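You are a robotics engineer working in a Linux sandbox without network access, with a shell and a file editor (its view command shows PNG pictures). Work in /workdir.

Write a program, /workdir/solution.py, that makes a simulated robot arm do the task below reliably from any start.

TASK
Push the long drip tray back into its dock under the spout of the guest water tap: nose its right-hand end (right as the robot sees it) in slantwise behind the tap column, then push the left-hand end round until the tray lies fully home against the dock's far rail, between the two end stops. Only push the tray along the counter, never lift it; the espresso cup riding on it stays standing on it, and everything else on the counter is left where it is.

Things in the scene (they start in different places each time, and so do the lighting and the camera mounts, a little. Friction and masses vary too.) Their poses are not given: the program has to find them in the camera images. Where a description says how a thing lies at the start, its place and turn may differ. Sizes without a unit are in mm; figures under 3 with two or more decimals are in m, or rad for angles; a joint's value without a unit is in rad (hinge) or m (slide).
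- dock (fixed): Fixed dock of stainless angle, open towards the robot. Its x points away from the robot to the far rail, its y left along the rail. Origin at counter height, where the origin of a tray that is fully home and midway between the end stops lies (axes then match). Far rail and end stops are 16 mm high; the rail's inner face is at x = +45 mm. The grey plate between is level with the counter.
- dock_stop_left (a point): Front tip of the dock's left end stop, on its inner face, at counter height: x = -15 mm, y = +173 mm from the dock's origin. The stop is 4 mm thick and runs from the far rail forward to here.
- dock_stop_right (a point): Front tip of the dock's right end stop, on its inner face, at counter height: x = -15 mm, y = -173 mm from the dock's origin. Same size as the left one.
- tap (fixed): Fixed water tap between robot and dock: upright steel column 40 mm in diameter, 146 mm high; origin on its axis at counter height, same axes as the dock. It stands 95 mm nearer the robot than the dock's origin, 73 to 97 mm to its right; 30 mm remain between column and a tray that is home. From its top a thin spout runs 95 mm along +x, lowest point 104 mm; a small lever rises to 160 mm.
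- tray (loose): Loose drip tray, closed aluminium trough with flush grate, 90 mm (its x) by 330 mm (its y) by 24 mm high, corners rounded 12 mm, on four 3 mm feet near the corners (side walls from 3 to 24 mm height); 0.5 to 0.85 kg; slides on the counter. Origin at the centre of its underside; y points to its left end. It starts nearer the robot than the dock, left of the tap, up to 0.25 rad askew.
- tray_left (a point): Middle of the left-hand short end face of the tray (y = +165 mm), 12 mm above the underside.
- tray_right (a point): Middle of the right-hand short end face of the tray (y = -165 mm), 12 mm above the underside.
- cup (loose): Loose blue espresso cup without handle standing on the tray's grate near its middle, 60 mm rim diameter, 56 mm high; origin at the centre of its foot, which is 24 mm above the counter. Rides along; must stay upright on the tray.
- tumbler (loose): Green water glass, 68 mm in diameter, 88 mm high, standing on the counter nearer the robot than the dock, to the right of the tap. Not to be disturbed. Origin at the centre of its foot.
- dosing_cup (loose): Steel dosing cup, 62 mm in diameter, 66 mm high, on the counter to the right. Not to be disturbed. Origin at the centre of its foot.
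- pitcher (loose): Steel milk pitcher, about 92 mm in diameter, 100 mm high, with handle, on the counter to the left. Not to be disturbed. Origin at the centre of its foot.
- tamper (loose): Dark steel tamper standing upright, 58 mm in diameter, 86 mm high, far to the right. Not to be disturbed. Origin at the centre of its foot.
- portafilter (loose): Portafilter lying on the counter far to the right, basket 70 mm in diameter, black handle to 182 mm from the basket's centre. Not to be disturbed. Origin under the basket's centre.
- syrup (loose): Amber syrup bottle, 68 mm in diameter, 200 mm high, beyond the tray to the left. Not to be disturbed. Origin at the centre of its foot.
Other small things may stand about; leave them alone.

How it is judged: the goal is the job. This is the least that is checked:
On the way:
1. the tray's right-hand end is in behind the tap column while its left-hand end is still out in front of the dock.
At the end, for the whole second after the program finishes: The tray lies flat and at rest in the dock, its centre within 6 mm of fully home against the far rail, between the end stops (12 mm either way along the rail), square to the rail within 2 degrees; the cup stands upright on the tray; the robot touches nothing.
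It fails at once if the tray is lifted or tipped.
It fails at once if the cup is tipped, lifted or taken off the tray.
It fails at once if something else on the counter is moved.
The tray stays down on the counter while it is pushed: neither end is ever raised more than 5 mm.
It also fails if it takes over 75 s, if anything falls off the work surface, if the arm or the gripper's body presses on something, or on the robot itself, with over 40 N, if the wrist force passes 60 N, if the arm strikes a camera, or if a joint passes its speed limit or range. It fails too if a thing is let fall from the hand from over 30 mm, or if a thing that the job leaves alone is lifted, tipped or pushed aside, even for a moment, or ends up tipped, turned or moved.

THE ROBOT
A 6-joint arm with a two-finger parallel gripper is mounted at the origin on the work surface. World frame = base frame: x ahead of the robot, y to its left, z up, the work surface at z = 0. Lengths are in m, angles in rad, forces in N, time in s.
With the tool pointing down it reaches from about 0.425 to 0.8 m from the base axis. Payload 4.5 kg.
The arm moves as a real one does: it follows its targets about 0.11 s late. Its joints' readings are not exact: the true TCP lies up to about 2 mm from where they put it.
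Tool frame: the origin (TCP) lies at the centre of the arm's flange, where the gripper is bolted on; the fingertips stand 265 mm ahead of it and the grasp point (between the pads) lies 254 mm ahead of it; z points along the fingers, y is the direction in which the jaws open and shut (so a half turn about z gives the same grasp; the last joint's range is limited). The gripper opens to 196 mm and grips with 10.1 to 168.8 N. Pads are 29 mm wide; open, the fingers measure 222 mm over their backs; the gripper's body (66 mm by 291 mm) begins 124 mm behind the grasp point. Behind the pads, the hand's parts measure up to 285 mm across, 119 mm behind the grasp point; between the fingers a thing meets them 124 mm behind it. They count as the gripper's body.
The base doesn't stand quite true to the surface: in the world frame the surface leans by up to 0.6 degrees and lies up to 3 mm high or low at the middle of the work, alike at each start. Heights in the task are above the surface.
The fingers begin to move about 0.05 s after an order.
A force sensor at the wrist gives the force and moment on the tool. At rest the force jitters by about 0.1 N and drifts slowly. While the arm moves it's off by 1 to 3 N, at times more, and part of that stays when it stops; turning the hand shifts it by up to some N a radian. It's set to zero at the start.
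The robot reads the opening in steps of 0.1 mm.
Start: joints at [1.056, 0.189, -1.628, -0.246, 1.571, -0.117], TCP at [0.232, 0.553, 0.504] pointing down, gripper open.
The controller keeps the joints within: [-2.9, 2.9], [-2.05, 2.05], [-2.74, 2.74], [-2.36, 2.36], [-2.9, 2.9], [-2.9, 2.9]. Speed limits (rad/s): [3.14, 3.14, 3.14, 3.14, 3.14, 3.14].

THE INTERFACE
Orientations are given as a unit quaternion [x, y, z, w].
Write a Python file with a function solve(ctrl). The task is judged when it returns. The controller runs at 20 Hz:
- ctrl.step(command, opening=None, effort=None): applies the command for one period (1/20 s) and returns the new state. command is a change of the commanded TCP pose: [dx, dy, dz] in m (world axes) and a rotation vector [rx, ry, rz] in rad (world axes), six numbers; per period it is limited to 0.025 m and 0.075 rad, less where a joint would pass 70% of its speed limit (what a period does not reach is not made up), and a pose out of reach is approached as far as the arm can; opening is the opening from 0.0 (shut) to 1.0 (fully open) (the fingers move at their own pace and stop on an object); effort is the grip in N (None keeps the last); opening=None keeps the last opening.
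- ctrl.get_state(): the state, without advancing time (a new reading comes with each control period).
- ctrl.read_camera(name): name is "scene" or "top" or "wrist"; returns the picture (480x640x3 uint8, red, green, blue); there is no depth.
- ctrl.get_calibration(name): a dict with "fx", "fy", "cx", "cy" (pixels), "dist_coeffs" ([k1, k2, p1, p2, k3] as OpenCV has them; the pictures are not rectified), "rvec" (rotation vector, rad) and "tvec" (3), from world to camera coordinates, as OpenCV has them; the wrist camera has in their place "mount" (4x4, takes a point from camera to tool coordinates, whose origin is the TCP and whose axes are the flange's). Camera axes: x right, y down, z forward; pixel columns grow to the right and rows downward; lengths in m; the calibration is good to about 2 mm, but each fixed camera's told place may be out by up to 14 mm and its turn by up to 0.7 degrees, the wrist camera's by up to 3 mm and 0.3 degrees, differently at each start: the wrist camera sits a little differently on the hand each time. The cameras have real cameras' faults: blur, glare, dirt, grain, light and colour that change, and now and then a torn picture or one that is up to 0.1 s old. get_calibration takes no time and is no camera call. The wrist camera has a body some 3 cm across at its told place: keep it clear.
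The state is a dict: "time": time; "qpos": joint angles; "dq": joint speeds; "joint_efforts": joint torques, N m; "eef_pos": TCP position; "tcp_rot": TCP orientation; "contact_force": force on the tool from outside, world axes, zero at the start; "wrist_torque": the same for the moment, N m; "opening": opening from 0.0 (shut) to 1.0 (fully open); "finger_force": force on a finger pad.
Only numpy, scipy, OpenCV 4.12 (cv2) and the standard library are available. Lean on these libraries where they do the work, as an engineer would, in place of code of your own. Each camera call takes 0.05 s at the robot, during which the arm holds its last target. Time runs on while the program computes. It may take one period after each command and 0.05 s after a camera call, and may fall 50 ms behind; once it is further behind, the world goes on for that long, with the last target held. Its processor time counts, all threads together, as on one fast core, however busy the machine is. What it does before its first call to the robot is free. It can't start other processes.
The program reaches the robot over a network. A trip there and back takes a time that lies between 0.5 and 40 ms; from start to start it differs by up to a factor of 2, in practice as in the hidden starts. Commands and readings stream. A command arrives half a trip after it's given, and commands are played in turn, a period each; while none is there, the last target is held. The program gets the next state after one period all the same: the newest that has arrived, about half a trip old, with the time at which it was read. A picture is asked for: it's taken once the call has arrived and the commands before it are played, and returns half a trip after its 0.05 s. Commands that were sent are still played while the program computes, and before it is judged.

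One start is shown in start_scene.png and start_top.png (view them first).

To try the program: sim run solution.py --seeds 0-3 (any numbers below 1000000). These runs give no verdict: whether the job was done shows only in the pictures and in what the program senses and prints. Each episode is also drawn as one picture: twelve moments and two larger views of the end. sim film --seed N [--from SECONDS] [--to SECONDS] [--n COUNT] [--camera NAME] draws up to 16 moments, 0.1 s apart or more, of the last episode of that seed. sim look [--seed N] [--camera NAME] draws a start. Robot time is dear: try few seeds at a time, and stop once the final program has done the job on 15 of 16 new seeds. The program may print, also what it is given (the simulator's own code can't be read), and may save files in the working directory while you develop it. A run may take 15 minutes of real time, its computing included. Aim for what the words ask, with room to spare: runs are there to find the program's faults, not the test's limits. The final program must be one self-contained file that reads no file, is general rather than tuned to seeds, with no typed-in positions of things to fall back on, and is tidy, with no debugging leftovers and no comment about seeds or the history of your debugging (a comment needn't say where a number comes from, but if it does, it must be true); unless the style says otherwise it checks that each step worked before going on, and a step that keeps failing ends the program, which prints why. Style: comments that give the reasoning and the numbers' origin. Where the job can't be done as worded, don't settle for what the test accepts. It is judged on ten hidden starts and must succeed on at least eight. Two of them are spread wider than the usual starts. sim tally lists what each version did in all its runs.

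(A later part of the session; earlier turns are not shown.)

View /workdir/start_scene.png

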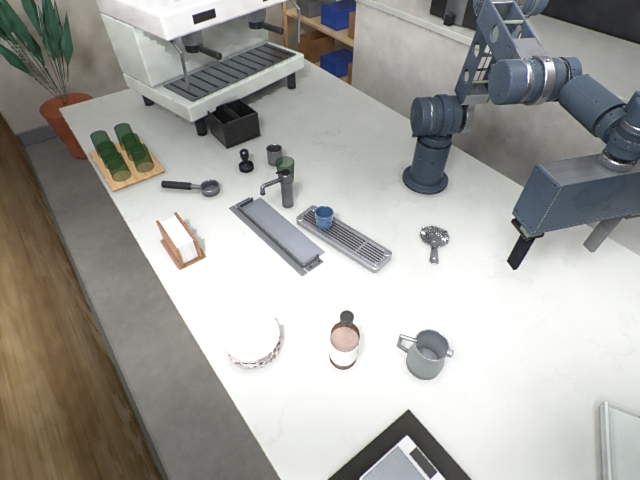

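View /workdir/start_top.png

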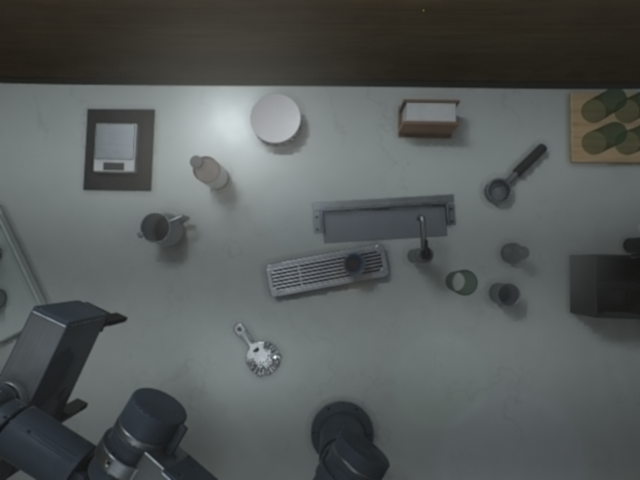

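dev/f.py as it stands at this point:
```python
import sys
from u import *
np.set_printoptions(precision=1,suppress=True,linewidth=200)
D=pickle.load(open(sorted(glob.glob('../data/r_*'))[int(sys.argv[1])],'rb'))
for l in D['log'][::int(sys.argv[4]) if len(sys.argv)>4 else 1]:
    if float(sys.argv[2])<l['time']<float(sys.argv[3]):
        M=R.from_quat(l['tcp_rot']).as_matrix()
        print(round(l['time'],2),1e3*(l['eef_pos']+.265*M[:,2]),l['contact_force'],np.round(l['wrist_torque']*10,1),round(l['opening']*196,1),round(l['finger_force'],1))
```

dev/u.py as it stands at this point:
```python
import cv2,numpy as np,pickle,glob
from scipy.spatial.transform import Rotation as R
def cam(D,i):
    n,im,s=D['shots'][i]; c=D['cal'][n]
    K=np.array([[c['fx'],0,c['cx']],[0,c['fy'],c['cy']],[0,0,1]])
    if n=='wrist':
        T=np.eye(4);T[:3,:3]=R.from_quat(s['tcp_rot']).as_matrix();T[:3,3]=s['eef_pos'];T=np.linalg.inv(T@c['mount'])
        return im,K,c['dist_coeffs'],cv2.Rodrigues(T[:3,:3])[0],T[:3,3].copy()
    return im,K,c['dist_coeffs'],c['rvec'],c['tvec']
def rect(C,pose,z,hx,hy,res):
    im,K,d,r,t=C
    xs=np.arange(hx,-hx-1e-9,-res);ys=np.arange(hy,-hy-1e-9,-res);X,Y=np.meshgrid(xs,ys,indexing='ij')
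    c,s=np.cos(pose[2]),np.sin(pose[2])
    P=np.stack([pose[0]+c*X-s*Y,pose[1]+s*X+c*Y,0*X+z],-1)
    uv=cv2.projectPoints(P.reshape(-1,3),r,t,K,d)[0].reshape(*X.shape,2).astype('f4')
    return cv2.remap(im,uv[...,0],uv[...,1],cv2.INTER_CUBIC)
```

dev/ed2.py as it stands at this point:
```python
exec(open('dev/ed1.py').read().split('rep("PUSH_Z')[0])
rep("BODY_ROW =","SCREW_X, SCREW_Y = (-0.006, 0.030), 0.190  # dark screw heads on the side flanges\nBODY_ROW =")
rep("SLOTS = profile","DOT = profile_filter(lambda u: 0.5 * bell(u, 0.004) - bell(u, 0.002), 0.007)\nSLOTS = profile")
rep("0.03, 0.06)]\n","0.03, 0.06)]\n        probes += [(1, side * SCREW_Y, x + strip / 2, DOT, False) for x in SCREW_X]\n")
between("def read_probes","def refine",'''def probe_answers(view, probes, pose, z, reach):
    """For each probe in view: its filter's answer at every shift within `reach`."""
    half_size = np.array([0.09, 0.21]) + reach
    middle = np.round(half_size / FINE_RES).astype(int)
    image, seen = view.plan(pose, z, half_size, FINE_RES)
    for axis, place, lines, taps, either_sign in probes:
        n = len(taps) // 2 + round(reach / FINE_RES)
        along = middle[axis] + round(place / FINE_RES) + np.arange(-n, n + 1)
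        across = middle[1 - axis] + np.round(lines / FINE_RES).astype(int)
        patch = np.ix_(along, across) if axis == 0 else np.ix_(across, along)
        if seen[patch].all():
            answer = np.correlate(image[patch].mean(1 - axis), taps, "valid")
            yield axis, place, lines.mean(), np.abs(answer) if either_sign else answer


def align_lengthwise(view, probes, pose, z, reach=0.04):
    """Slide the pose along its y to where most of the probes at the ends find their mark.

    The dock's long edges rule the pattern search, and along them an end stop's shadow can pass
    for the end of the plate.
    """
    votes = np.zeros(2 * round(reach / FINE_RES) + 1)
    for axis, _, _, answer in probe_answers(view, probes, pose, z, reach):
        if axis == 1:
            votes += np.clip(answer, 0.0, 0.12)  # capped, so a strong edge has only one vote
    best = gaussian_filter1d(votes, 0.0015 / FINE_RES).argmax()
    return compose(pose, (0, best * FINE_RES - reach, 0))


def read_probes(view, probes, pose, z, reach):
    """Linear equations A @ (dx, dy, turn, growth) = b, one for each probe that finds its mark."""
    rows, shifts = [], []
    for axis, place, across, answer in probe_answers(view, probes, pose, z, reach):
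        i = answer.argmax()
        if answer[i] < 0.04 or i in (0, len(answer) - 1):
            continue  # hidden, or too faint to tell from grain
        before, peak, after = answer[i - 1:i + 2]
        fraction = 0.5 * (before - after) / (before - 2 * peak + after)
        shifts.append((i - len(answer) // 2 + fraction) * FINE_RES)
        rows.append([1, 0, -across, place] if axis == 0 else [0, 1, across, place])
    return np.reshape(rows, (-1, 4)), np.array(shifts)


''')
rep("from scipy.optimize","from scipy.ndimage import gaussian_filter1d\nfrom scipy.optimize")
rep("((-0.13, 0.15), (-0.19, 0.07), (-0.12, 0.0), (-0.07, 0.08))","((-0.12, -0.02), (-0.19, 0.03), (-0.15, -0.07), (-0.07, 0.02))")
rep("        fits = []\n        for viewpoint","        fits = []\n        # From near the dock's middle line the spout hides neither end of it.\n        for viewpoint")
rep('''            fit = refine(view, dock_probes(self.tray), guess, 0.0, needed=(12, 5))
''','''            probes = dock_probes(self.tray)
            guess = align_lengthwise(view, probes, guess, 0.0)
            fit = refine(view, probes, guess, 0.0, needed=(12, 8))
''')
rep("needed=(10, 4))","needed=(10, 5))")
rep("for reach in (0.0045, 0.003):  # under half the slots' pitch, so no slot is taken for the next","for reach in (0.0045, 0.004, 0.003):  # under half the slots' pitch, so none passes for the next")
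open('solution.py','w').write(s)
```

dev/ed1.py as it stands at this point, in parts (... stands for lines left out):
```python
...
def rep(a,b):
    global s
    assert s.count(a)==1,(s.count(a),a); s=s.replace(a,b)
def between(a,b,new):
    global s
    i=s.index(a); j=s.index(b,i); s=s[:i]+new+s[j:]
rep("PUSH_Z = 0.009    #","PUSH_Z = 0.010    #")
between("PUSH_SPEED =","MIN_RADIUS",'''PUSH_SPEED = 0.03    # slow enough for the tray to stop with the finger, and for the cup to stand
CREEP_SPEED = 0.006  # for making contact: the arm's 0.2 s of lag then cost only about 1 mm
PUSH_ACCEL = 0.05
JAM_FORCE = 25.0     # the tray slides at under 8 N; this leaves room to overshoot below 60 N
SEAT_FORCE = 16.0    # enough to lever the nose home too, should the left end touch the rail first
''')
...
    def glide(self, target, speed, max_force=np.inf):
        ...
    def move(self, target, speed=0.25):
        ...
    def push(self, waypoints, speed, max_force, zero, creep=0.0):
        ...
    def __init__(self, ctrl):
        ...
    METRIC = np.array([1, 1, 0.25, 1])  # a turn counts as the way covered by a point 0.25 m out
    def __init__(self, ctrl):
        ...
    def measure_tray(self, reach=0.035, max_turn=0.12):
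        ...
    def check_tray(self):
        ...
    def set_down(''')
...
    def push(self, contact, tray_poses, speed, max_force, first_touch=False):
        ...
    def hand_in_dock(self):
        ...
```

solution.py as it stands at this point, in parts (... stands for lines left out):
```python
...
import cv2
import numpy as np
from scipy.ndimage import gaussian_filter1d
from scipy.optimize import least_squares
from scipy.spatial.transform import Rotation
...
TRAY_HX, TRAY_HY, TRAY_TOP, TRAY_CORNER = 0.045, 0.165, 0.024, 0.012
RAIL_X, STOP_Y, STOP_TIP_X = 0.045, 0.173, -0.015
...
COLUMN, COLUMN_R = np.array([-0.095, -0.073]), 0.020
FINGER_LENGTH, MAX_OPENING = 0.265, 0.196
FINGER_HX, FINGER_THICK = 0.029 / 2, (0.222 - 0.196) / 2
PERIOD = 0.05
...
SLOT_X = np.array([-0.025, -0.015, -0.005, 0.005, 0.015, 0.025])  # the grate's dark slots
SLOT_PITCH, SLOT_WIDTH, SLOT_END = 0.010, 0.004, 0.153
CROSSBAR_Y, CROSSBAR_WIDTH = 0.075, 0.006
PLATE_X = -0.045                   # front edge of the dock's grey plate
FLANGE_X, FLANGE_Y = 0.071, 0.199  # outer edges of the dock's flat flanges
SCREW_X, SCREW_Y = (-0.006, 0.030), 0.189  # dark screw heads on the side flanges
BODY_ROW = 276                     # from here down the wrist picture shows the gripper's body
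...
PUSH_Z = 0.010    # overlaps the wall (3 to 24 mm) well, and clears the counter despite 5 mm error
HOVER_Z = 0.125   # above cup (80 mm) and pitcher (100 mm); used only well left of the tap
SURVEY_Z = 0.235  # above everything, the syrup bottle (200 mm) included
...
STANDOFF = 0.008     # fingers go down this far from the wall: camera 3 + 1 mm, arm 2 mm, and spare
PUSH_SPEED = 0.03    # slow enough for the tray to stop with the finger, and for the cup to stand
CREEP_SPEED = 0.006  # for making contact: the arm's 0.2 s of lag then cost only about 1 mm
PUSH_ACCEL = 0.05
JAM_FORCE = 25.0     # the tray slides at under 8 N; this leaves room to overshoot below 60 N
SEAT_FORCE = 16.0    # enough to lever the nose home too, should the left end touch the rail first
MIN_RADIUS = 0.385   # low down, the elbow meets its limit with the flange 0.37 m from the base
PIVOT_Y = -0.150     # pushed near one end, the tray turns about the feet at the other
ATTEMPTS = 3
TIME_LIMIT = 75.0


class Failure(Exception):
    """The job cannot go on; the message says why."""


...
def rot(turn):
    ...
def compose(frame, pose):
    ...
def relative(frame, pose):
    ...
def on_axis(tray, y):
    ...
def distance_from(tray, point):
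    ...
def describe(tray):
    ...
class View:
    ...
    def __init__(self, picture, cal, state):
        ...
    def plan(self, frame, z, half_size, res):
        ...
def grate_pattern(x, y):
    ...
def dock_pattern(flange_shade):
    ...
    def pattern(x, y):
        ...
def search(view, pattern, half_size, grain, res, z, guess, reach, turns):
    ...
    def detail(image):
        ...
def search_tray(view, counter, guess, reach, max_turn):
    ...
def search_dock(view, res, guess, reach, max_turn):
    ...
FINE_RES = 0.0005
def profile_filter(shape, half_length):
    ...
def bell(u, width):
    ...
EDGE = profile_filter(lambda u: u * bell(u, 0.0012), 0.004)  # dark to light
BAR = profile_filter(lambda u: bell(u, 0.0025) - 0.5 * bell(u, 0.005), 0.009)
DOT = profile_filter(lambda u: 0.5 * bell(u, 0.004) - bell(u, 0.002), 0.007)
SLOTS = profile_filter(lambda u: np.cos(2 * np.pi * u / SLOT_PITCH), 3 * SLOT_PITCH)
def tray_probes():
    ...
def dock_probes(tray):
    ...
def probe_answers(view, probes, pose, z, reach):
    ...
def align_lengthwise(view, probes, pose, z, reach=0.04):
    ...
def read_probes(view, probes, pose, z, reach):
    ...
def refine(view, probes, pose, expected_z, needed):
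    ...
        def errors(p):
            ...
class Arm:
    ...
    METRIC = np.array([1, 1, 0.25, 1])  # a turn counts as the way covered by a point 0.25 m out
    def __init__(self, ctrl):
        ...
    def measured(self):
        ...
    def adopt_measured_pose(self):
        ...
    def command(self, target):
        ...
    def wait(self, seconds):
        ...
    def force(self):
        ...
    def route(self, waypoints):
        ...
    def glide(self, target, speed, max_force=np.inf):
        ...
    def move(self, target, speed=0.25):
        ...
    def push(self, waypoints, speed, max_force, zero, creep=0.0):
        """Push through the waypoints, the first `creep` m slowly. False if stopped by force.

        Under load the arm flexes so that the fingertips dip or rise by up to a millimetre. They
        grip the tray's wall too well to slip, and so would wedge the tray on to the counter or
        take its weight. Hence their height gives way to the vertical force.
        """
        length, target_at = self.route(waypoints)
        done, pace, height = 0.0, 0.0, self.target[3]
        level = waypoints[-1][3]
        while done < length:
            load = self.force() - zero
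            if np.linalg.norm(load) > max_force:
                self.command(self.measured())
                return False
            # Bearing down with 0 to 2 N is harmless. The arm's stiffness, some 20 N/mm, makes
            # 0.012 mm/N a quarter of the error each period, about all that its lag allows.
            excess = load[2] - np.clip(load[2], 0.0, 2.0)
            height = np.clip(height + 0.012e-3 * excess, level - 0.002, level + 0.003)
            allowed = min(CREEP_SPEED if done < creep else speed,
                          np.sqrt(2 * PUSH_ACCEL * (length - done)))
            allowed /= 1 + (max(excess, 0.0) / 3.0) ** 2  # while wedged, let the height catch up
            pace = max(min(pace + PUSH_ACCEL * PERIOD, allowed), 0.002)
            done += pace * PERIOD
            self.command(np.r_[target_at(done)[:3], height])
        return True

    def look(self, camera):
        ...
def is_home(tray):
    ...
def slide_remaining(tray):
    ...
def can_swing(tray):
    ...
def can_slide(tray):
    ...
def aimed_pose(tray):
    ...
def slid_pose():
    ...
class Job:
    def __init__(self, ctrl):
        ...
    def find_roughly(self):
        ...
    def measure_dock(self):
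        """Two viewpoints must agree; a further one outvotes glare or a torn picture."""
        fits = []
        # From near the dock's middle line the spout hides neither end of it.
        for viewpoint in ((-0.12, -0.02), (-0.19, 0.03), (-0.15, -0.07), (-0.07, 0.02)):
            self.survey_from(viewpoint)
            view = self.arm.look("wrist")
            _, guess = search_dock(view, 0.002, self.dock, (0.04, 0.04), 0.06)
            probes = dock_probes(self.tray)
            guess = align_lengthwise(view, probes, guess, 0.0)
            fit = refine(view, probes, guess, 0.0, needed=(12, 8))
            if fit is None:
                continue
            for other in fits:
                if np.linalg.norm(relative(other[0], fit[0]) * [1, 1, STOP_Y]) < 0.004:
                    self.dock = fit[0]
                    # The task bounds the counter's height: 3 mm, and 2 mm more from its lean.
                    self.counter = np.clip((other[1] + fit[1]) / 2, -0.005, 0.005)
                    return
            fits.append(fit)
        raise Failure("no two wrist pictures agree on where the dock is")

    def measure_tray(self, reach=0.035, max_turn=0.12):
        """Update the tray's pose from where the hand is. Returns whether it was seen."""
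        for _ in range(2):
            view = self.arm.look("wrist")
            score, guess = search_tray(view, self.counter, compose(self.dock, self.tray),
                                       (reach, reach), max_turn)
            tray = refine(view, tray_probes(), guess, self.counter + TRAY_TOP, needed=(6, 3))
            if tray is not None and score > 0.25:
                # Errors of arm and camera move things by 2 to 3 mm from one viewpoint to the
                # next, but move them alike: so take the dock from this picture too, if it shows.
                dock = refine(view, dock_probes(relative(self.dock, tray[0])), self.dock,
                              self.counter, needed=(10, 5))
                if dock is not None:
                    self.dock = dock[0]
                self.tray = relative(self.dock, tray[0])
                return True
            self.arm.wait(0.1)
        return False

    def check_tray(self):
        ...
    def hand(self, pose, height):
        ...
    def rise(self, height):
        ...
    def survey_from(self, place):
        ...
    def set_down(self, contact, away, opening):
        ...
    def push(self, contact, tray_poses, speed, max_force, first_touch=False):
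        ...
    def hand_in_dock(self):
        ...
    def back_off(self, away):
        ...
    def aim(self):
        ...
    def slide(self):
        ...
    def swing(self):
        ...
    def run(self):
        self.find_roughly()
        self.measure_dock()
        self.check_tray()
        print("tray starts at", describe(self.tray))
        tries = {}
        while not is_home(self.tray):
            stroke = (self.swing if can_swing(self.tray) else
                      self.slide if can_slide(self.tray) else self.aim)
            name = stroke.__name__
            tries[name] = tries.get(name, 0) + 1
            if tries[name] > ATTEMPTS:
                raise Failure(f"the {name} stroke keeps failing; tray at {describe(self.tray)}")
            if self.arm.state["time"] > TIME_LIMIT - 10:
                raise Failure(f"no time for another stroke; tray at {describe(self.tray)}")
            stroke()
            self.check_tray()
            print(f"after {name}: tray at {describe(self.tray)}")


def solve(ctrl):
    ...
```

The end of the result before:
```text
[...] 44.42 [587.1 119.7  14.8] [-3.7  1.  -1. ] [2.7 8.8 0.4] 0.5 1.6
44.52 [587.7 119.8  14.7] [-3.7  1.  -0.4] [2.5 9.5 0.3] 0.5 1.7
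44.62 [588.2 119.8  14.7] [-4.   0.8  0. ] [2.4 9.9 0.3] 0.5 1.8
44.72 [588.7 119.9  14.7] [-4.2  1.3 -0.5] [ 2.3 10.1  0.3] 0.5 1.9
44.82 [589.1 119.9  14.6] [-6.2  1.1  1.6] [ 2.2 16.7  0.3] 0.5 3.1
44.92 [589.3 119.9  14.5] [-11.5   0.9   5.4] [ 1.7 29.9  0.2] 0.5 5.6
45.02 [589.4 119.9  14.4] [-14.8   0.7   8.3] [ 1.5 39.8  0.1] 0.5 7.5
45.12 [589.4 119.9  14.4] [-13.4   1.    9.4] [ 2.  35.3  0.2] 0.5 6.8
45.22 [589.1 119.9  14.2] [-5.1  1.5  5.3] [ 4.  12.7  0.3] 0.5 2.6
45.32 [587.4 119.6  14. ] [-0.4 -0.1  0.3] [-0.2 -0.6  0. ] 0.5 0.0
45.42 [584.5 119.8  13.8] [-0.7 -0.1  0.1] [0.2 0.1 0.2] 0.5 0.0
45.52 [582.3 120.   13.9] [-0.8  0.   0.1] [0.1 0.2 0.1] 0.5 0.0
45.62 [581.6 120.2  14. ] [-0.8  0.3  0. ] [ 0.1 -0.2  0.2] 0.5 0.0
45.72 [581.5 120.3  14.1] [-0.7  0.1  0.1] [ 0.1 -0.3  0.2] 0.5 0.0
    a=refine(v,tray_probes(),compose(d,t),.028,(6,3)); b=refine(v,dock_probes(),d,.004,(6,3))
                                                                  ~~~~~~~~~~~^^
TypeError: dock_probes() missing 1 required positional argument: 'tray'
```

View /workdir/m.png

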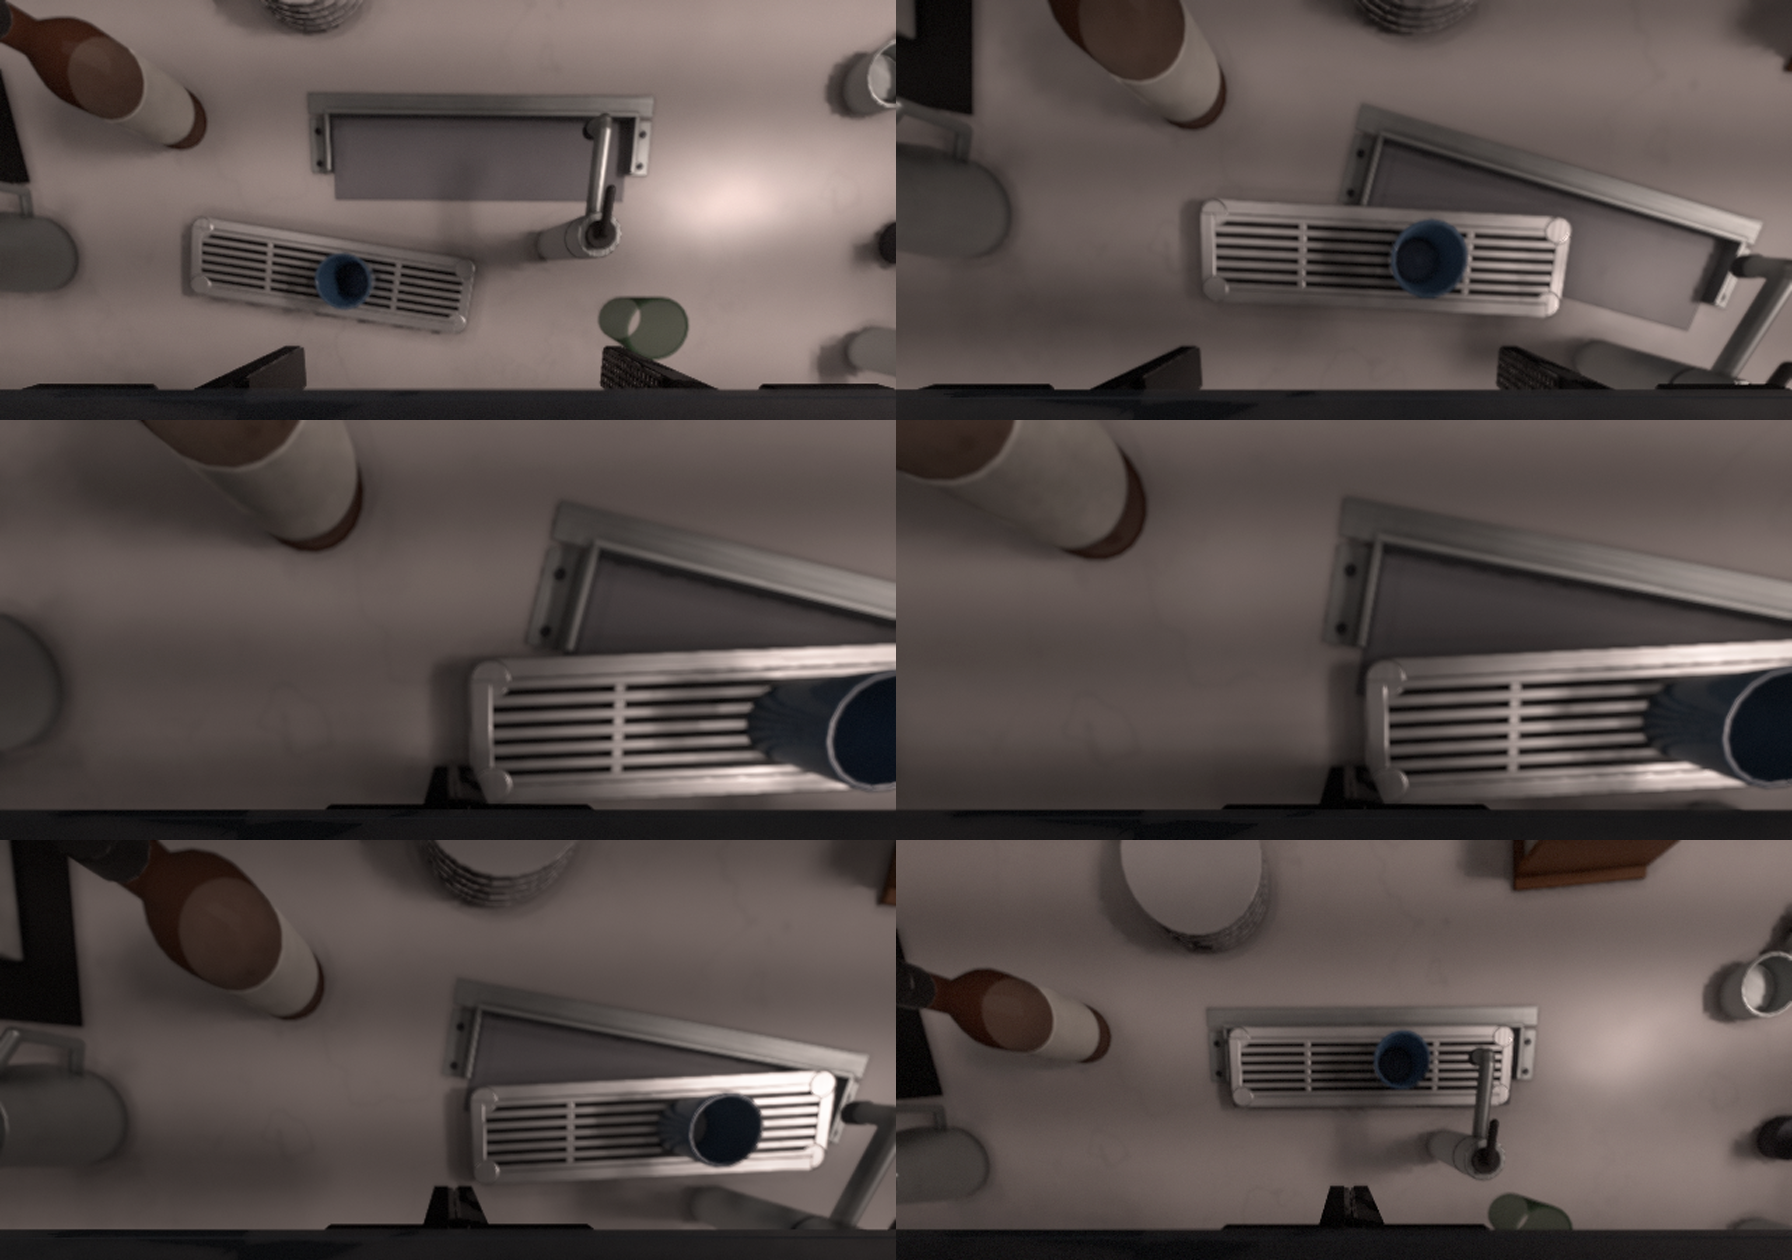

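```bash
cd /workdir; cat > dev/ed3.py <<'E'
exec(open('dev/ed1.py').read().split('rep("PUSH_Z')[0])
between("            # Bearing down with","            done += pace",'''            # Bearing down with 0 to 2 N is harmless. At the arm's stiffness of some 20 N/mm,
            # 0.012 mm/N takes out a quarter of the excess each period, about all its lag allows.
            # The rise is capped and the fall is quicker, so as not to take the tray up along.
            wedging, carrying = max(load[2] - 2.0, 0.0), max(-load[2], 0.0)
            height += 0.012e-3 * (min(wedging, 5.0) - 3 * carrying)
            height = np.clip(height, level - 0.003, level + 0.003)
            allowed = min(CREEP_SPEED if done < creep else speed,
                          np.sqrt(2 * PUSH_ACCEL * (length - done)))
            allowed /= 1 + (wedging / 2.0) ** 2  # while wedged, let the height catch up
            pace = max(min(pace + PUSH_ACCEL * PERIOD, allowed), 0.001)
''')
rep("self.dock = fit[0]\n","self.dock = (other[0] + fit[0]) / 2\n")
rep('''so take the dock from this picture too, if it shows.
''','''so take the dock's place from this picture too, if it
                # shows. Its turn is better known from the pictures that showed all its edges.
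''')
rep("needed=(10, 5))","needed=(6, 4))")
rep("self.dock = dock[0]","self.dock = np.r_[dock[0][:2], self.dock[2]]")
rep("TIME_LIMIT - 10","TIME_LIMIT - STROKE_TIME")
rep("TIME_LIMIT = 75.0","TIME_LIMIT, STROKE_TIME = 75.0, 16.0  # s: for the task, and for one stroke with its check")
open('solution.py','w').write(s)
m=open('dev/mk.sh').read()
m=m.replace("    try: _solve(P())","    try:\n        D['s0']=ctrl.read_camera('scene'); _solve(P()); D['s1']=ctrl.read_camera('scene'); D['t1']=ctrl.read_camera('top')")
open('dev/mk.sh','w').write(m)
E
python3 dev/ed3.py; sh dev/mk.sh; sim run dev/rec.py --seeds 44;  sim run dev/rec.py --seeds 24; sim run dev/rec.py --seeds 28
```

```text
seed 44: ran (75.12 s, 0.98 s of it while the program computed)
  peaks (forces smoothed over 0.04 s; joint_speed as a share of its limit): {'wrist_N': 25.34, 'joint_speed': 0.36}
  printed:
      dock [ 0.5912 -0.0411  0.12  ] [ 0.5774 -0.0397  0.1229] 0.005 3
      t=5.5 look True exp [-0.1334  0.166   0.24  ] got [-0.1305  0.1674  0.2283] hand [-0.0759 -0.1263 -0.2313] dock [ 0.5771 -0.0398  0.1229] col 0.0572
    tray starts at x -130.5 mm, y 167.4 mm, 13.1 deg
      t=15.7 push True F med/max 5.1 12.5 Fz -3.1 0.1 9.7 dz -0.1 q3 -2.679
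      t=17.6 look True exp [-0.0679  0.1374  0.3074] got [-0.0722  0.1402  0.3077] hand [-0.0654  0.0267 -0.    ] dock [ 0.578  -0.0401  0.1229] col 0.0367
    after aim: tray at x -72.2 mm, y 140.2 mm, 17.6 deg
      t=26.9 push True F med/max 6.0 11.3 Fz -3.7 -0.1 7.1 dz -1.2 q3 -2.486
      t=27.2 look True exp [-0.0487  0.055   0.2557] got [-0.0437  0.0611  0.2989] hand [-0.0353  0.1751 -0.0432] dock [ 0.578  -0.0401  0.1229] col 0.0235
      t=29.6 push True F med/max 8.2 9.5 Fz -1.1 -0.2 0.4 dz -1.6 q3 -2.475
      t=29.9 look True exp [-0.0342  0.0059  0.2317] got [-0.0341  0.0058  0.2317] hand [-0.0354  0.175  -0.0433] dock [ 0.5779 -0.04    0.1229] col 0.0123
      t=31.7 push True F med/max 8.1 9.2 Fz -0.4 0.2 0.4 dz -1.7 q3 -2.441
      t=32.0 look True exp [-0.0326 -0.0036  0.22  ] got [-0.0327 -0.0036  0.2205] hand [-0.0353  0.1751 -0.0438] dock [ 0.5781 -0.04    0.1229] col 0.011
      t=34.0 look True exp [-0.0327 -0.0036  0.2205] got [-0.0336 -0.0039  0.2198] hand [-0.0353  0.1834 -0.0431] dock [ 0.5783 -0.0399  0.1229] col 0.01
    after slide: tray at x -33.6 mm, y -3.9 mm, 12.6 deg
      t=40.8 push False F med/max 0.4 19.0 Fz -0.5 -0.0 17.2 dz -1.0 q3 -2.479
      t=45.0 look True exp [-0.0317 -0.0042  0.1938] got [-0.0327 -0.0022  0.2184] hand [-0.0676  0.0479 -0.2178] dock [ 0.5775 -0.0398  0.1229] col 0.0112
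    after swing: tray at x -32.7 mm, y -2.2 mm, 12.5 deg
      t=52.7 push False F med/max 0.4 18.4 Fz -0.3 0.2 17.3 dz -0.9 q3 -2.479
      t=56.8 look True exp [-0.0312 -0.0024  0.1949] got [-0.0323 -0.0019  0.2186] hand [-0.0686  0.0477 -0.2181] dock [ 0.577  -0.0398  0.1229] col 0.0116
    after swing: tray at x -32.3 mm, y -1.9 mm, 12.5 deg
      t=67.6 push True F med/max 4.9 17.1 Fz -3.2 0.1 16.5 dz 0.5 q3 -2.479
      t=69.7 push False F med/max 5.9 14.7 Fz -0.1 0.6 8.8 dz 0.0 q3 -2.326
      t=73.7 look True exp [0.0048 0.0018 0.0053] got [ 0.0002  0.0003 -0.0016] hand [-0.1103  0.0294  0.0021] dock [ 0.5773 -0.0398  0.1229] col 0.0301
    after swing: tray at x 0.2 mm, y 0.3 mm, -0.1 deg
    done: the tray is home
seed 44 drawn, picture: /workdir/pics/film_8_44.png
1 run
seed 24: ran (48.65 s, 0.78 s of it while the program computed)
  peaks (forces smoothed over 0.04 s; joint_speed as a share of its limit): {'wrist_N': 16.41, 'joint_speed': 0.36}
  printed:
      dock [0.5603 0.0179 0.    ] [0.5698 0.0058 0.0019] 0.003508037510695783 3
      t=5.1 look True exp [-0.1415  0.1676  0.14  ] got [-0.1368  0.1695  0.1347] hand [-0.0789 -0.1176 -0.1367] dock [0.5697 0.0059 0.0019] col 0.0609
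    tray starts at x -136.8 mm, y 169.5 mm, 7.7 deg
      t=14.9 push True F med/max 3.4 8.6 Fz -2.5 0.1 7.9 dz -0.8 q3 -2.602
      t=16.8 look True exp [-0.0635  0.1395  0.2792] got [-0.0617  0.1402  0.2809] hand [-0.0693  0.03   -0.0017] dock [0.5693 0.0057 0.0019] col 0.04
    after aim: tray at x -61.7 mm, y 140.2 mm, 16.1 deg
      t=25.7 push True F med/max 3.3 4.9 Fz -1.4 -0.1 0.6 dz -0.8 q3 -2.326
      t=26.0 look True exp [-0.0446  0.0555  0.245 ] got [-0.041   0.0618  0.2778] hand [-0.0352  0.176  -0.0328] dock [0.5693 0.0037 0.0019] col 0.0239
      t=28.4 push True F med/max 4.2 5.3 Fz -1.1 -0.2 1.2 dz -1.3 q3 -2.349
      t=28.7 look True exp [-0.0338  0.0061  0.2286] got [-0.0338  0.006   0.2286] hand [-0.0352  0.176  -0.0328] dock [0.5693 0.0037 0.0019] col 0.0125
      t=30.5 push True F med/max 5.0 5.4 Fz -0.1 0.9 1.3 dz -1.3 q3 -2.351
      t=30.8 look True exp [-0.0326 -0.0036  0.22  ] got [-0.0326 -0.0036  0.2206] hand [-0.0351  0.176  -0.0334] dock [0.5693 0.0037 0.0019] col 0.0111
      t=32.7 look True exp [-0.0326 -0.0036  0.2206] got [-0.0332 -0.0047  0.2192] hand [-0.0357  0.1837 -0.032 ] dock [0.5697 0.0052 0.0019] col 0.0101
    after slide: tray at x -33.2 mm, y -4.7 mm, 12.6 deg
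      t=41.8 push True F med/max 2.9 8.1 Fz -1.3 0.4 7.1 dz -0.0 q3 -2.473
      t=43.2 push False F med/max 3.3 13.2 Fz -0.1 0.3 9.3 dz -0.6 q3 -2.305
      t=47.2 look True exp [ 0.0001 -0.0011  0.014 ] got [-0.0005 -0.0005  0.0001] hand [-0.1096  0.0297  0.0005] dock [0.5701 0.006  0.0019] col 0.0295
    after swing: tray at x -0.5 mm, y -0.5 mm, 0.0 deg
    done: the tray is home
seed 24 drawn, picture: /workdir/pics/film_9_24.png
1 run
seed 28: ran (49.86 s, 0.68 s of it while the program computed)
  peaks (forces smoothed over 0.04 s; joint_speed as a share of its limit): {'wrist_N': 18.29, 'joint_speed': 0.34}
  printed:
      dock [ 0.5771  0.1075 -0.12  ] [ 0.5795  0.097  -0.1231] 0.0048345916577076375 3
      t=4.8 look True exp [-0.126  0.162 -0.   ] got [-0.1186  0.1615 -0.0171] hand [-0.0726 -0.1234  0.02  ] dock [ 0.5793  0.0971 -0.1231] col 0.0491
    tray starts at x -118.6 mm, y 161.5 mm, -1.0 deg
      t=15.9 push True F med/max 5.1 13.0 Fz -3.5 0.5 12.8 dz 0.0 q3 -2.252
      t=17.8 look True exp [-0.0605  0.1315  0.2605] got [-0.0581  0.13    0.2553] hand [-0.0699  0.0295  0.0053] dock [ 0.5788  0.0992 -0.1231] col 0.0318
    after aim: tray at x -58.1 mm, y 130.0 mm, 14.6 deg
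      t=26.4 push True F med/max 5.6 8.0 Fz -2.3 -0.3 0.3 dz -1.3 q3 -2.025
      t=26.7 look True exp [-0.044   0.0558  0.2357] got [-0.0402  0.0642  0.2751] hand [-0.0347  0.1756 -0.0394] dock [ 0.5786  0.0959 -0.1231] col 0.025
      t=29.1 push True F med/max 7.5 8.1 Fz -0.7 -0.1 0.4 dz -1.6 q3 -2.105
      t=29.4 look True exp [-0.0337  0.0061  0.2279] got [-0.0325  0.0026  0.2295] hand [-0.0347  0.1755 -0.041 ] dock [ 0.5782  0.0997 -0.1231] col 0.013
      t=30.6 push True F med/max 7.3 8.1 Fz -0.4 -0.0 0.4 dz -1.7 q3 -2.113
      t=30.9 look True exp [-0.0326 -0.0036  0.22  ] got [-0.0318 -0.0031  0.225 ] hand [-0.0347  0.1755 -0.0461] dock [ 0.5782  0.0996 -0.1231] col 0.0122
      t=32.9 look True exp [-0.0318 -0.0031  0.225 ] got [-0.032  -0.003   0.2248] hand [-0.0354  0.1837 -0.0459] dock [ 0.5786  0.0992 -0.1231] col 0.012
    after slide: tray at x -32.0 mm, y -3.0 mm, 12.9 deg
      t=43.1 push True F med/max 6.0 11.7 Fz -3.1 0.2 10.1 dz 0.7 q3 -2.331
      t=44.5 push False F med/max 5.7 14.9 Fz -0.2 0.2 8.1 dz 0.3 q3 -2.15
      t=48.5 look True exp [0.002  0.0017 0.0141] got [0.     0.0033 0.0022] hand [-0.1113  0.0284 -0.0016] dock [ 0.5802  0.0978 -0.1231] col 0.0302
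    after swing: tray at x 0.0 mm, y 3.3 mm, 0.1 deg
    done: the tray is home
seed 28 drawn, picture: /workdir/pics/film_10_28.png
1 run
```

```bash
cd /workdir/dev; python3 f.py -3 40.1 41.1; echo; python3 f.py -3 62.3 65.6 2; cat > t6.py <<'E'
import sys; sys.path.insert(0,'..')
from u import *
from solution import *
np.set_printoptions(precision=4,suppress=True,linewidth=250)
o=[]
for k in sys.argv[1:]:
  D=pickle.load(open(sorted(glob.glob('../data/r_*'))[int(k)],'rb')); d0=D['ev'][0][1]
  for i,d,t in D['ev']:
    n,im,s=D['shots'][i]; v=View(im,D['cal'][n],s); p=dock_probes(t)
    a=refine(v,tray_probes(),compose(d,t),.028,(6,3)); b=refine(v,p,d0,.004,(6,4))
    print(i,'eye',relative(d,np.r_[v.eye[:2],0])[:2].round(2),v.eye[2].round(2),'tray',a and (relative(d0,a[0]),round(float(a[1])-.024,4)),'dock',b and (relative(d0,b[0]),round(float(b[1]),4)),end=' ')
    A,bb=read_probes(v,p,d0,.004,.0045); m=A[:,1]==1; print(int((~m).sum()),[f'{1e3*y:.0f}:{1e3*e:.1f}' for y,e in zip(A[m,3],bb[m])])
    if i in(5,6): o.append(cv2.normalize(v.plan(compose(d0,(0,.14,0)),.004,(.09,.09),.0004)[0],None,0,255,cv2.NORM_MINMAX).astype('u1')[::-1,::-1])
cv2.imwrite('../m.png',np.hstack(o))
E
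python3 t6.py -1 -2
```

View /workdir/m.png

```text
40.11 [459.7   7.1  14.6] [ 0.1 -0.2  0.1] [ 0.  -0.   0.1] 0.5 0.0
40.16 [459.9   7.2  14.6] [-0.2 -0.2 -0.1] [ 0.1 -0.   0.1] 0.5 0.0
40.21 [460.    7.3  14.6] [-0.3 -0.3  0.4] [0.  0.  0.1] 0.5 0.0
40.26 [460.2   7.4  14.6] [-0.1 -0.2  0.2] [0.1 0.1 0.1] 0.5 0.0
40.31 [460.5   7.6  14.5] [-0.4 -0.3 -0.2] [0.1 0.1 0.1] 0.5 0.0
40.36 [460.7   7.8  14.5] [-1.3 -1.1  0.3] [-2.6  3.9  0. ] 0.5 0.9
40.41 [460.9   7.9  14.4] [-3.8 -2.1  2.5] [-4.2 11.   0.1] 0.5 2.2
40.46 [461.1   7.9  14.2] [-8.6 -2.7  6.7] [-6.3 22.7  0.3] 0.5 4.5
40.51 [461.2   8.   14.1] [-13.5  -3.   11.7] [-7.6 36.   0.4] 0.5 7.0
40.56 [461.3   8.   14. ] [-16.1  -3.4  14.6] [-8.5 43.5  0.5] 0.5 8.5
40.61 [461.3   8.1  14. ] [-17.3  -4.   15.9] [-9.1 46.5  0.5] 0.5 9.0
40.66 [461.3   8.1  14. ] [-17.7  -3.9  16.2] [-9.3 47.6  0.5] 0.5 9.2
40.71 [461.3   8.1  14. ] [-18.1  -3.9  16.7] [-9.4 48.2  0.7] 0.5 9.4
40.76 [461.3   8.1  14. ] [-18.4  -4.2  17.3] [-9.6 48.8  0.5] 0.5 9.5
40.81 [461.3   8.1  14. ] [-18.4  -4.2  17.2] [-9.5 48.6  0.6] 0.5 9.5
40.86 [461.2   8.   13.9] [-12.7  -1.6  12.6] [-2.6 33.2  0.7] 0.5 6.3
40.91 [461.    7.9  13.9] [-8.2 -1.4  8.8] [-1.5 21.3  0.5] 0.5 4.1
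40.96 [460.7   7.8  13.8] [-1.3 -1.4  2.1] [-1.4  4.1  0.1] 0.5 1.0
41.01 [459.9   7.8  13.5] [ 0.6 -0.6 -0. ] [ 0.3 -0.6  0.1] 0.5 0.0
41.06 [458.6   7.5  13.2] [-0.2 -0.7 -0.2] [ 0.2 -0.2  0.1] 0.5 0.0

62.31 [453.3   6.6  14.7] [-0.1 -0.7  0. ] [ 0.1 -0.1  0.1] 0.5 0.0
62.41 [453.9   6.9  14.7] [ 0.3 -0.6 -0.2] [ 0.1 -0.1  0.2] 0.5 0.0
62.51 [454.4   7.1  14.7] [ 0.2 -0.8 -0.5] [ 0.  -0.1  0.1] 0.5 0.0
62.61 [455.    7.3  14.7] [ 0.3 -0.4 -0.4] [ 0.  -0.1  0.1] 0.5 0.0
62.71 [455.6   7.5  14.7] [ 0.2 -0.5 -0.3] [ 0.1 -0.2  0.1] 0.5 0.0
62.81 [456.1   7.7  14.7] [ 0.4 -0.5 -0.3] [-0.  -0.1  0.1] 0.5 0.0
62.91 [456.7   7.9  14.7] [ 0.  -0.6 -0.5] [-0.  -0.1  0.1] 0.5 0.0
63.01 [457.3   8.1  14.6] [-0.2 -0.5 -0. ] [ 0.1 -0.1  0.1] 0.5 0.0
63.11 [457.7   8.3  14.6] [-0.3 -0.1 -0.2] [ 0.  -0.1  0. ] 0.5 0.0
63.21 [458.1   8.6  14.6] [-0.2  0.  -0.2] [ 0.1 -0.2  0. ] 0.5 0.0
63.31 [458.5   8.8  14.6] [-0.1  0.3  0.1] [-0.  -0.2 -0. ] 0.5 0.0
63.41 [458.8   9.   14.6] [-0.2 -0.  -0.2] [ 0.1 -0.2 -0. ] 0.5 0.0
63.51 [459.1   9.3  14.6] [-0.1 -0.1 -0.4] [ 0.1 -0.1  0.1] 0.5 0.0
63.61 [459.5   9.5  14.6] [-0.  -0.5 -0. ] [0.1 0.  0.1] 0.5 0.0
63.71 [459.8   9.7  14.6] [-0.1 -0.2  0.1] [-0.1  0.1  0. ] 0.5 0.0
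63.81 [460.1   9.9  14.5] [-2.6 -1.   1.6] [-2.5  6.7  0.1] 0.5 1.3
63.91 [460.3  10.   14.3] [-8.8 -2.1  7.3] [-5.8 23.6  0.2] 0.5 4.6
64.01 [460.5  10.1  14.1] [-14.4  -3.2  12.9] [-7.6 39.6  0.5] 0.5 7.7
64.11 [460.5  10.1  14.1] [-15.8  -3.5  14. ] [-8.4 42.3  0.5] 0.5 8.2
64.21 [460.6  10.1  14.1] [-16.3  -3.6  14.9] [-8.6 43.5  0.5] 0.5 8.5
64.31 [460.6  10.2  14.1] [-16.6  -3.8  15.7] [-8.8 44.4  0.5] 0.5 8.7
64.41 [460.6  10.2  14.1] [-16.6  -4.   16. ] [-9.3 44.9  0.5] 0.5 8.8
64.51 [460.6  10.2  14. ] [-16.4  -4.   15.9] [-9.7 44.2  0.5] 0.5 8.7
64.61 [460.6  10.2  14. ] [-16.5  -4.2  16.2] [-9.9 44.6  0.5] 0.5 8.8
64.71 [460.5  10.2  14.1] [-15.9  -4.3  15. ] [-10.4  43.4   0.3] 0.5 8.6
64.81 [460.5  10.2  14.1] [-15.4  -4.6  13.9] [-10.9  41.9   0.4] 0.5 8.3
64.91 [460.5  10.2  14.1] [-14.9  -4.6  12.8] [-11.4  40.7   0.3] 0.5 8.1
65.01 [460.5  10.2  14.2] [-14.4  -4.5  11.6] [-11.8  39.4   0.2] 0.5 7.8
65.11 [460.5  10.2  14.2] [-13.9  -5.2  10.4] [-12.2  38.2   0.2] 0.5 7.6
65.21 [460.7  10.4  14.4] [-9.1 -2.8  5.6] [-6.5 25.3  0.3] 0.5 4.9
65.31 [460.9  10.7  14.5] [-7.7 -2.7  3.3] [-5.9 20.9  0.1] 0.5 4.0
65.41 [461.6  11.3  14.8] [-4.4 -1.2 -1.1] [-3.2 12.   0.1] 0.5 2.2
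65.51 [462.7  12.2  15.3] [-2.9 -0.5 -2.8] [-1.1  9.3  0.3] 0.5 1.5
3 eye [-0.13  0.04] 0.48 tray (array([-0.1186,  0.1615, -0.0171]), 0.0041) dock (array([ 0.    , -0.    , -0.0001]), 0.0047) 29 ['-173:-0.4', '-173:-0.7', '-173:-0.5', '-199:0.4', '-199:-0.1', '-189:-0.8', '-189:-0.8', '173:-0.5', '173:0.1', '173:-0.0', '199:1.5', '199:1.4', '189:-0.7']
4 eye [-0.07  0.16] 0.38 tray (array([-0.0588,  0.132 ,  0.2553]), 0.0025) dock (array([-0.0007,  0.002 , -0.0013]), 0.0049) 19 ['-173:1.1', '-173:1.1', '-173:1.2', '-199:-0.6', '-199:2.0', '-189:-3.7', '-189:4.1', '199:2.4', '199:2.1', '189:0.2', '189:0.3']
5 eye [-0.06  0.24] 0.26 tray (array([-0.0407,  0.0628,  0.2751]), 0.0013) dock (array([-0.0002, -0.0015, -0.0016]), 0.0024) 7 ['199:2.2', '199:-1.4', '199:-1.4', '199:-1.4', '189:-1.0', '189:-0.8']
6 eye [-0.04  0.18] 0.26 tray (array([-0.0339,  0.0049,  0.2295]), 0.001) dock (array([-0.001 ,  0.0024, -0.0013]), 0.0048) 9 ['199:2.7', '199:2.5', '189:-0.1', '189:0.0']
7 eye [-0.04  0.18] 0.26 tray (array([-0.0332, -0.0008,  0.225 ]), 0.001) dock (array([-0.001 ,  0.0024, -0.0012]), 0.0048) 9 ['199:2.6', '199:2.6', '189:-0.2', '189:0.0']
8 eye [-0.04  0.18] 0.38 tray (array([-0.0329, -0.001 ,  0.2248]), 0.0004) dock (array([-0.0009,  0.002 , -0.0014]), 0.0061) 13 ['-199:0.3', '-199:-0.8', '-199:-0.1', '-199:-1.7', '199:2.2', '199:3.1', '189:-0.2', '189:-0.1']
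9 eye [-0.04  0.04] 0.49 tray (array([0.0008, 0.0041, 0.0022]), 0.0015) dock (array([ 0.0008,  0.0008, -0.0084]), 0.0073) 11 ['-199:-2.5', '-199:0.7', '-189:-0.6', '-189:-0.6', '199:1.9', '199:1.8', '189:0.1', '189:0.4']
3 eye [-0.12  0.05] 0.48 tray (array([-0.1368,  0.1695,  0.1347]), 0.0036) dock (array([-0.    ,  0.    , -0.0008]), 0.0037) 29 ['-173:0.7', '-173:0.6', '-173:0.5', '-199:-0.1', '-199:0.0', '-199:0.1', '-199:-0.1', '-189:0.2', '-189:0.8', '173:-0.6', '173:-0.7', '173:-0.8', '199:-0.2', '199:3.7', '189:0.1', '189:0.3']
4 eye [-0.07  0.17] 0.37 tray (array([-0.0621,  0.14  ,  0.2809]), 0.0012) dock (array([-0.0004, -0.0001, -0.0042]), 0.0015) 19 ['-173:2.6', '-173:2.6', '-173:2.6', '-199:2.4', '-199:2.2', '-199:1.8', '-189:-2.3', '199:-3.7', '199:-1.7', '189:-0.5', '189:-0.3']
5 eye [-0.06  0.24] 0.26 tray (array([-0.0415,  0.0596,  0.2778]), -0.0009) dock (array([-0.0008, -0.0021, -0.0018]), 0.0021) 7 ['199:-3.1', '199:-2.3', '199:-2.3', '199:-1.3', '189:-1.4', '189:-1.5']
6 eye [-0.04  0.19] 0.26 tray (array([-0.0343,  0.0038,  0.2286]), -0.0014) dock None 9 ['199:-4.0', '199:-1.5', '189:-1.1', '189:-1.1']
7 eye [-0.04  0.18] 0.26 tray (array([-0.0331, -0.0058,  0.2206]), -0.0015) dock None 9 ['199:-4.2', '199:-1.5', '189:-1.1', '189:-1.1']
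8 eye [-0.04  0.18] 0.37 tray (array([-0.0333, -0.0054,  0.2192]), -0.0026) dock (array([-0.    , -0.0007, -0.0022]), 0.001) 13 ['-199:2.6', '-199:2.3', '-199:2.0', '-189:-1.9', '-189:-2.9', '199:-3.4', '199:-2.2', '189:-0.7', '189:-0.5']
9 eye [-0.04  0.03] 0.48 tray (array([-0.0001, -0.0003,  0.0001]), -0.0011) dock (array([ 0.0004,  0.0002, -0.0041]), 0.0037) 13 ['-199:0.4', '-199:0.3', '-199:0.4', '-199:-0.2', '-189:0.1', '-189:1.0', '199:-0.0', '199:-0.2', '189:0.2', '189:0.3']
```

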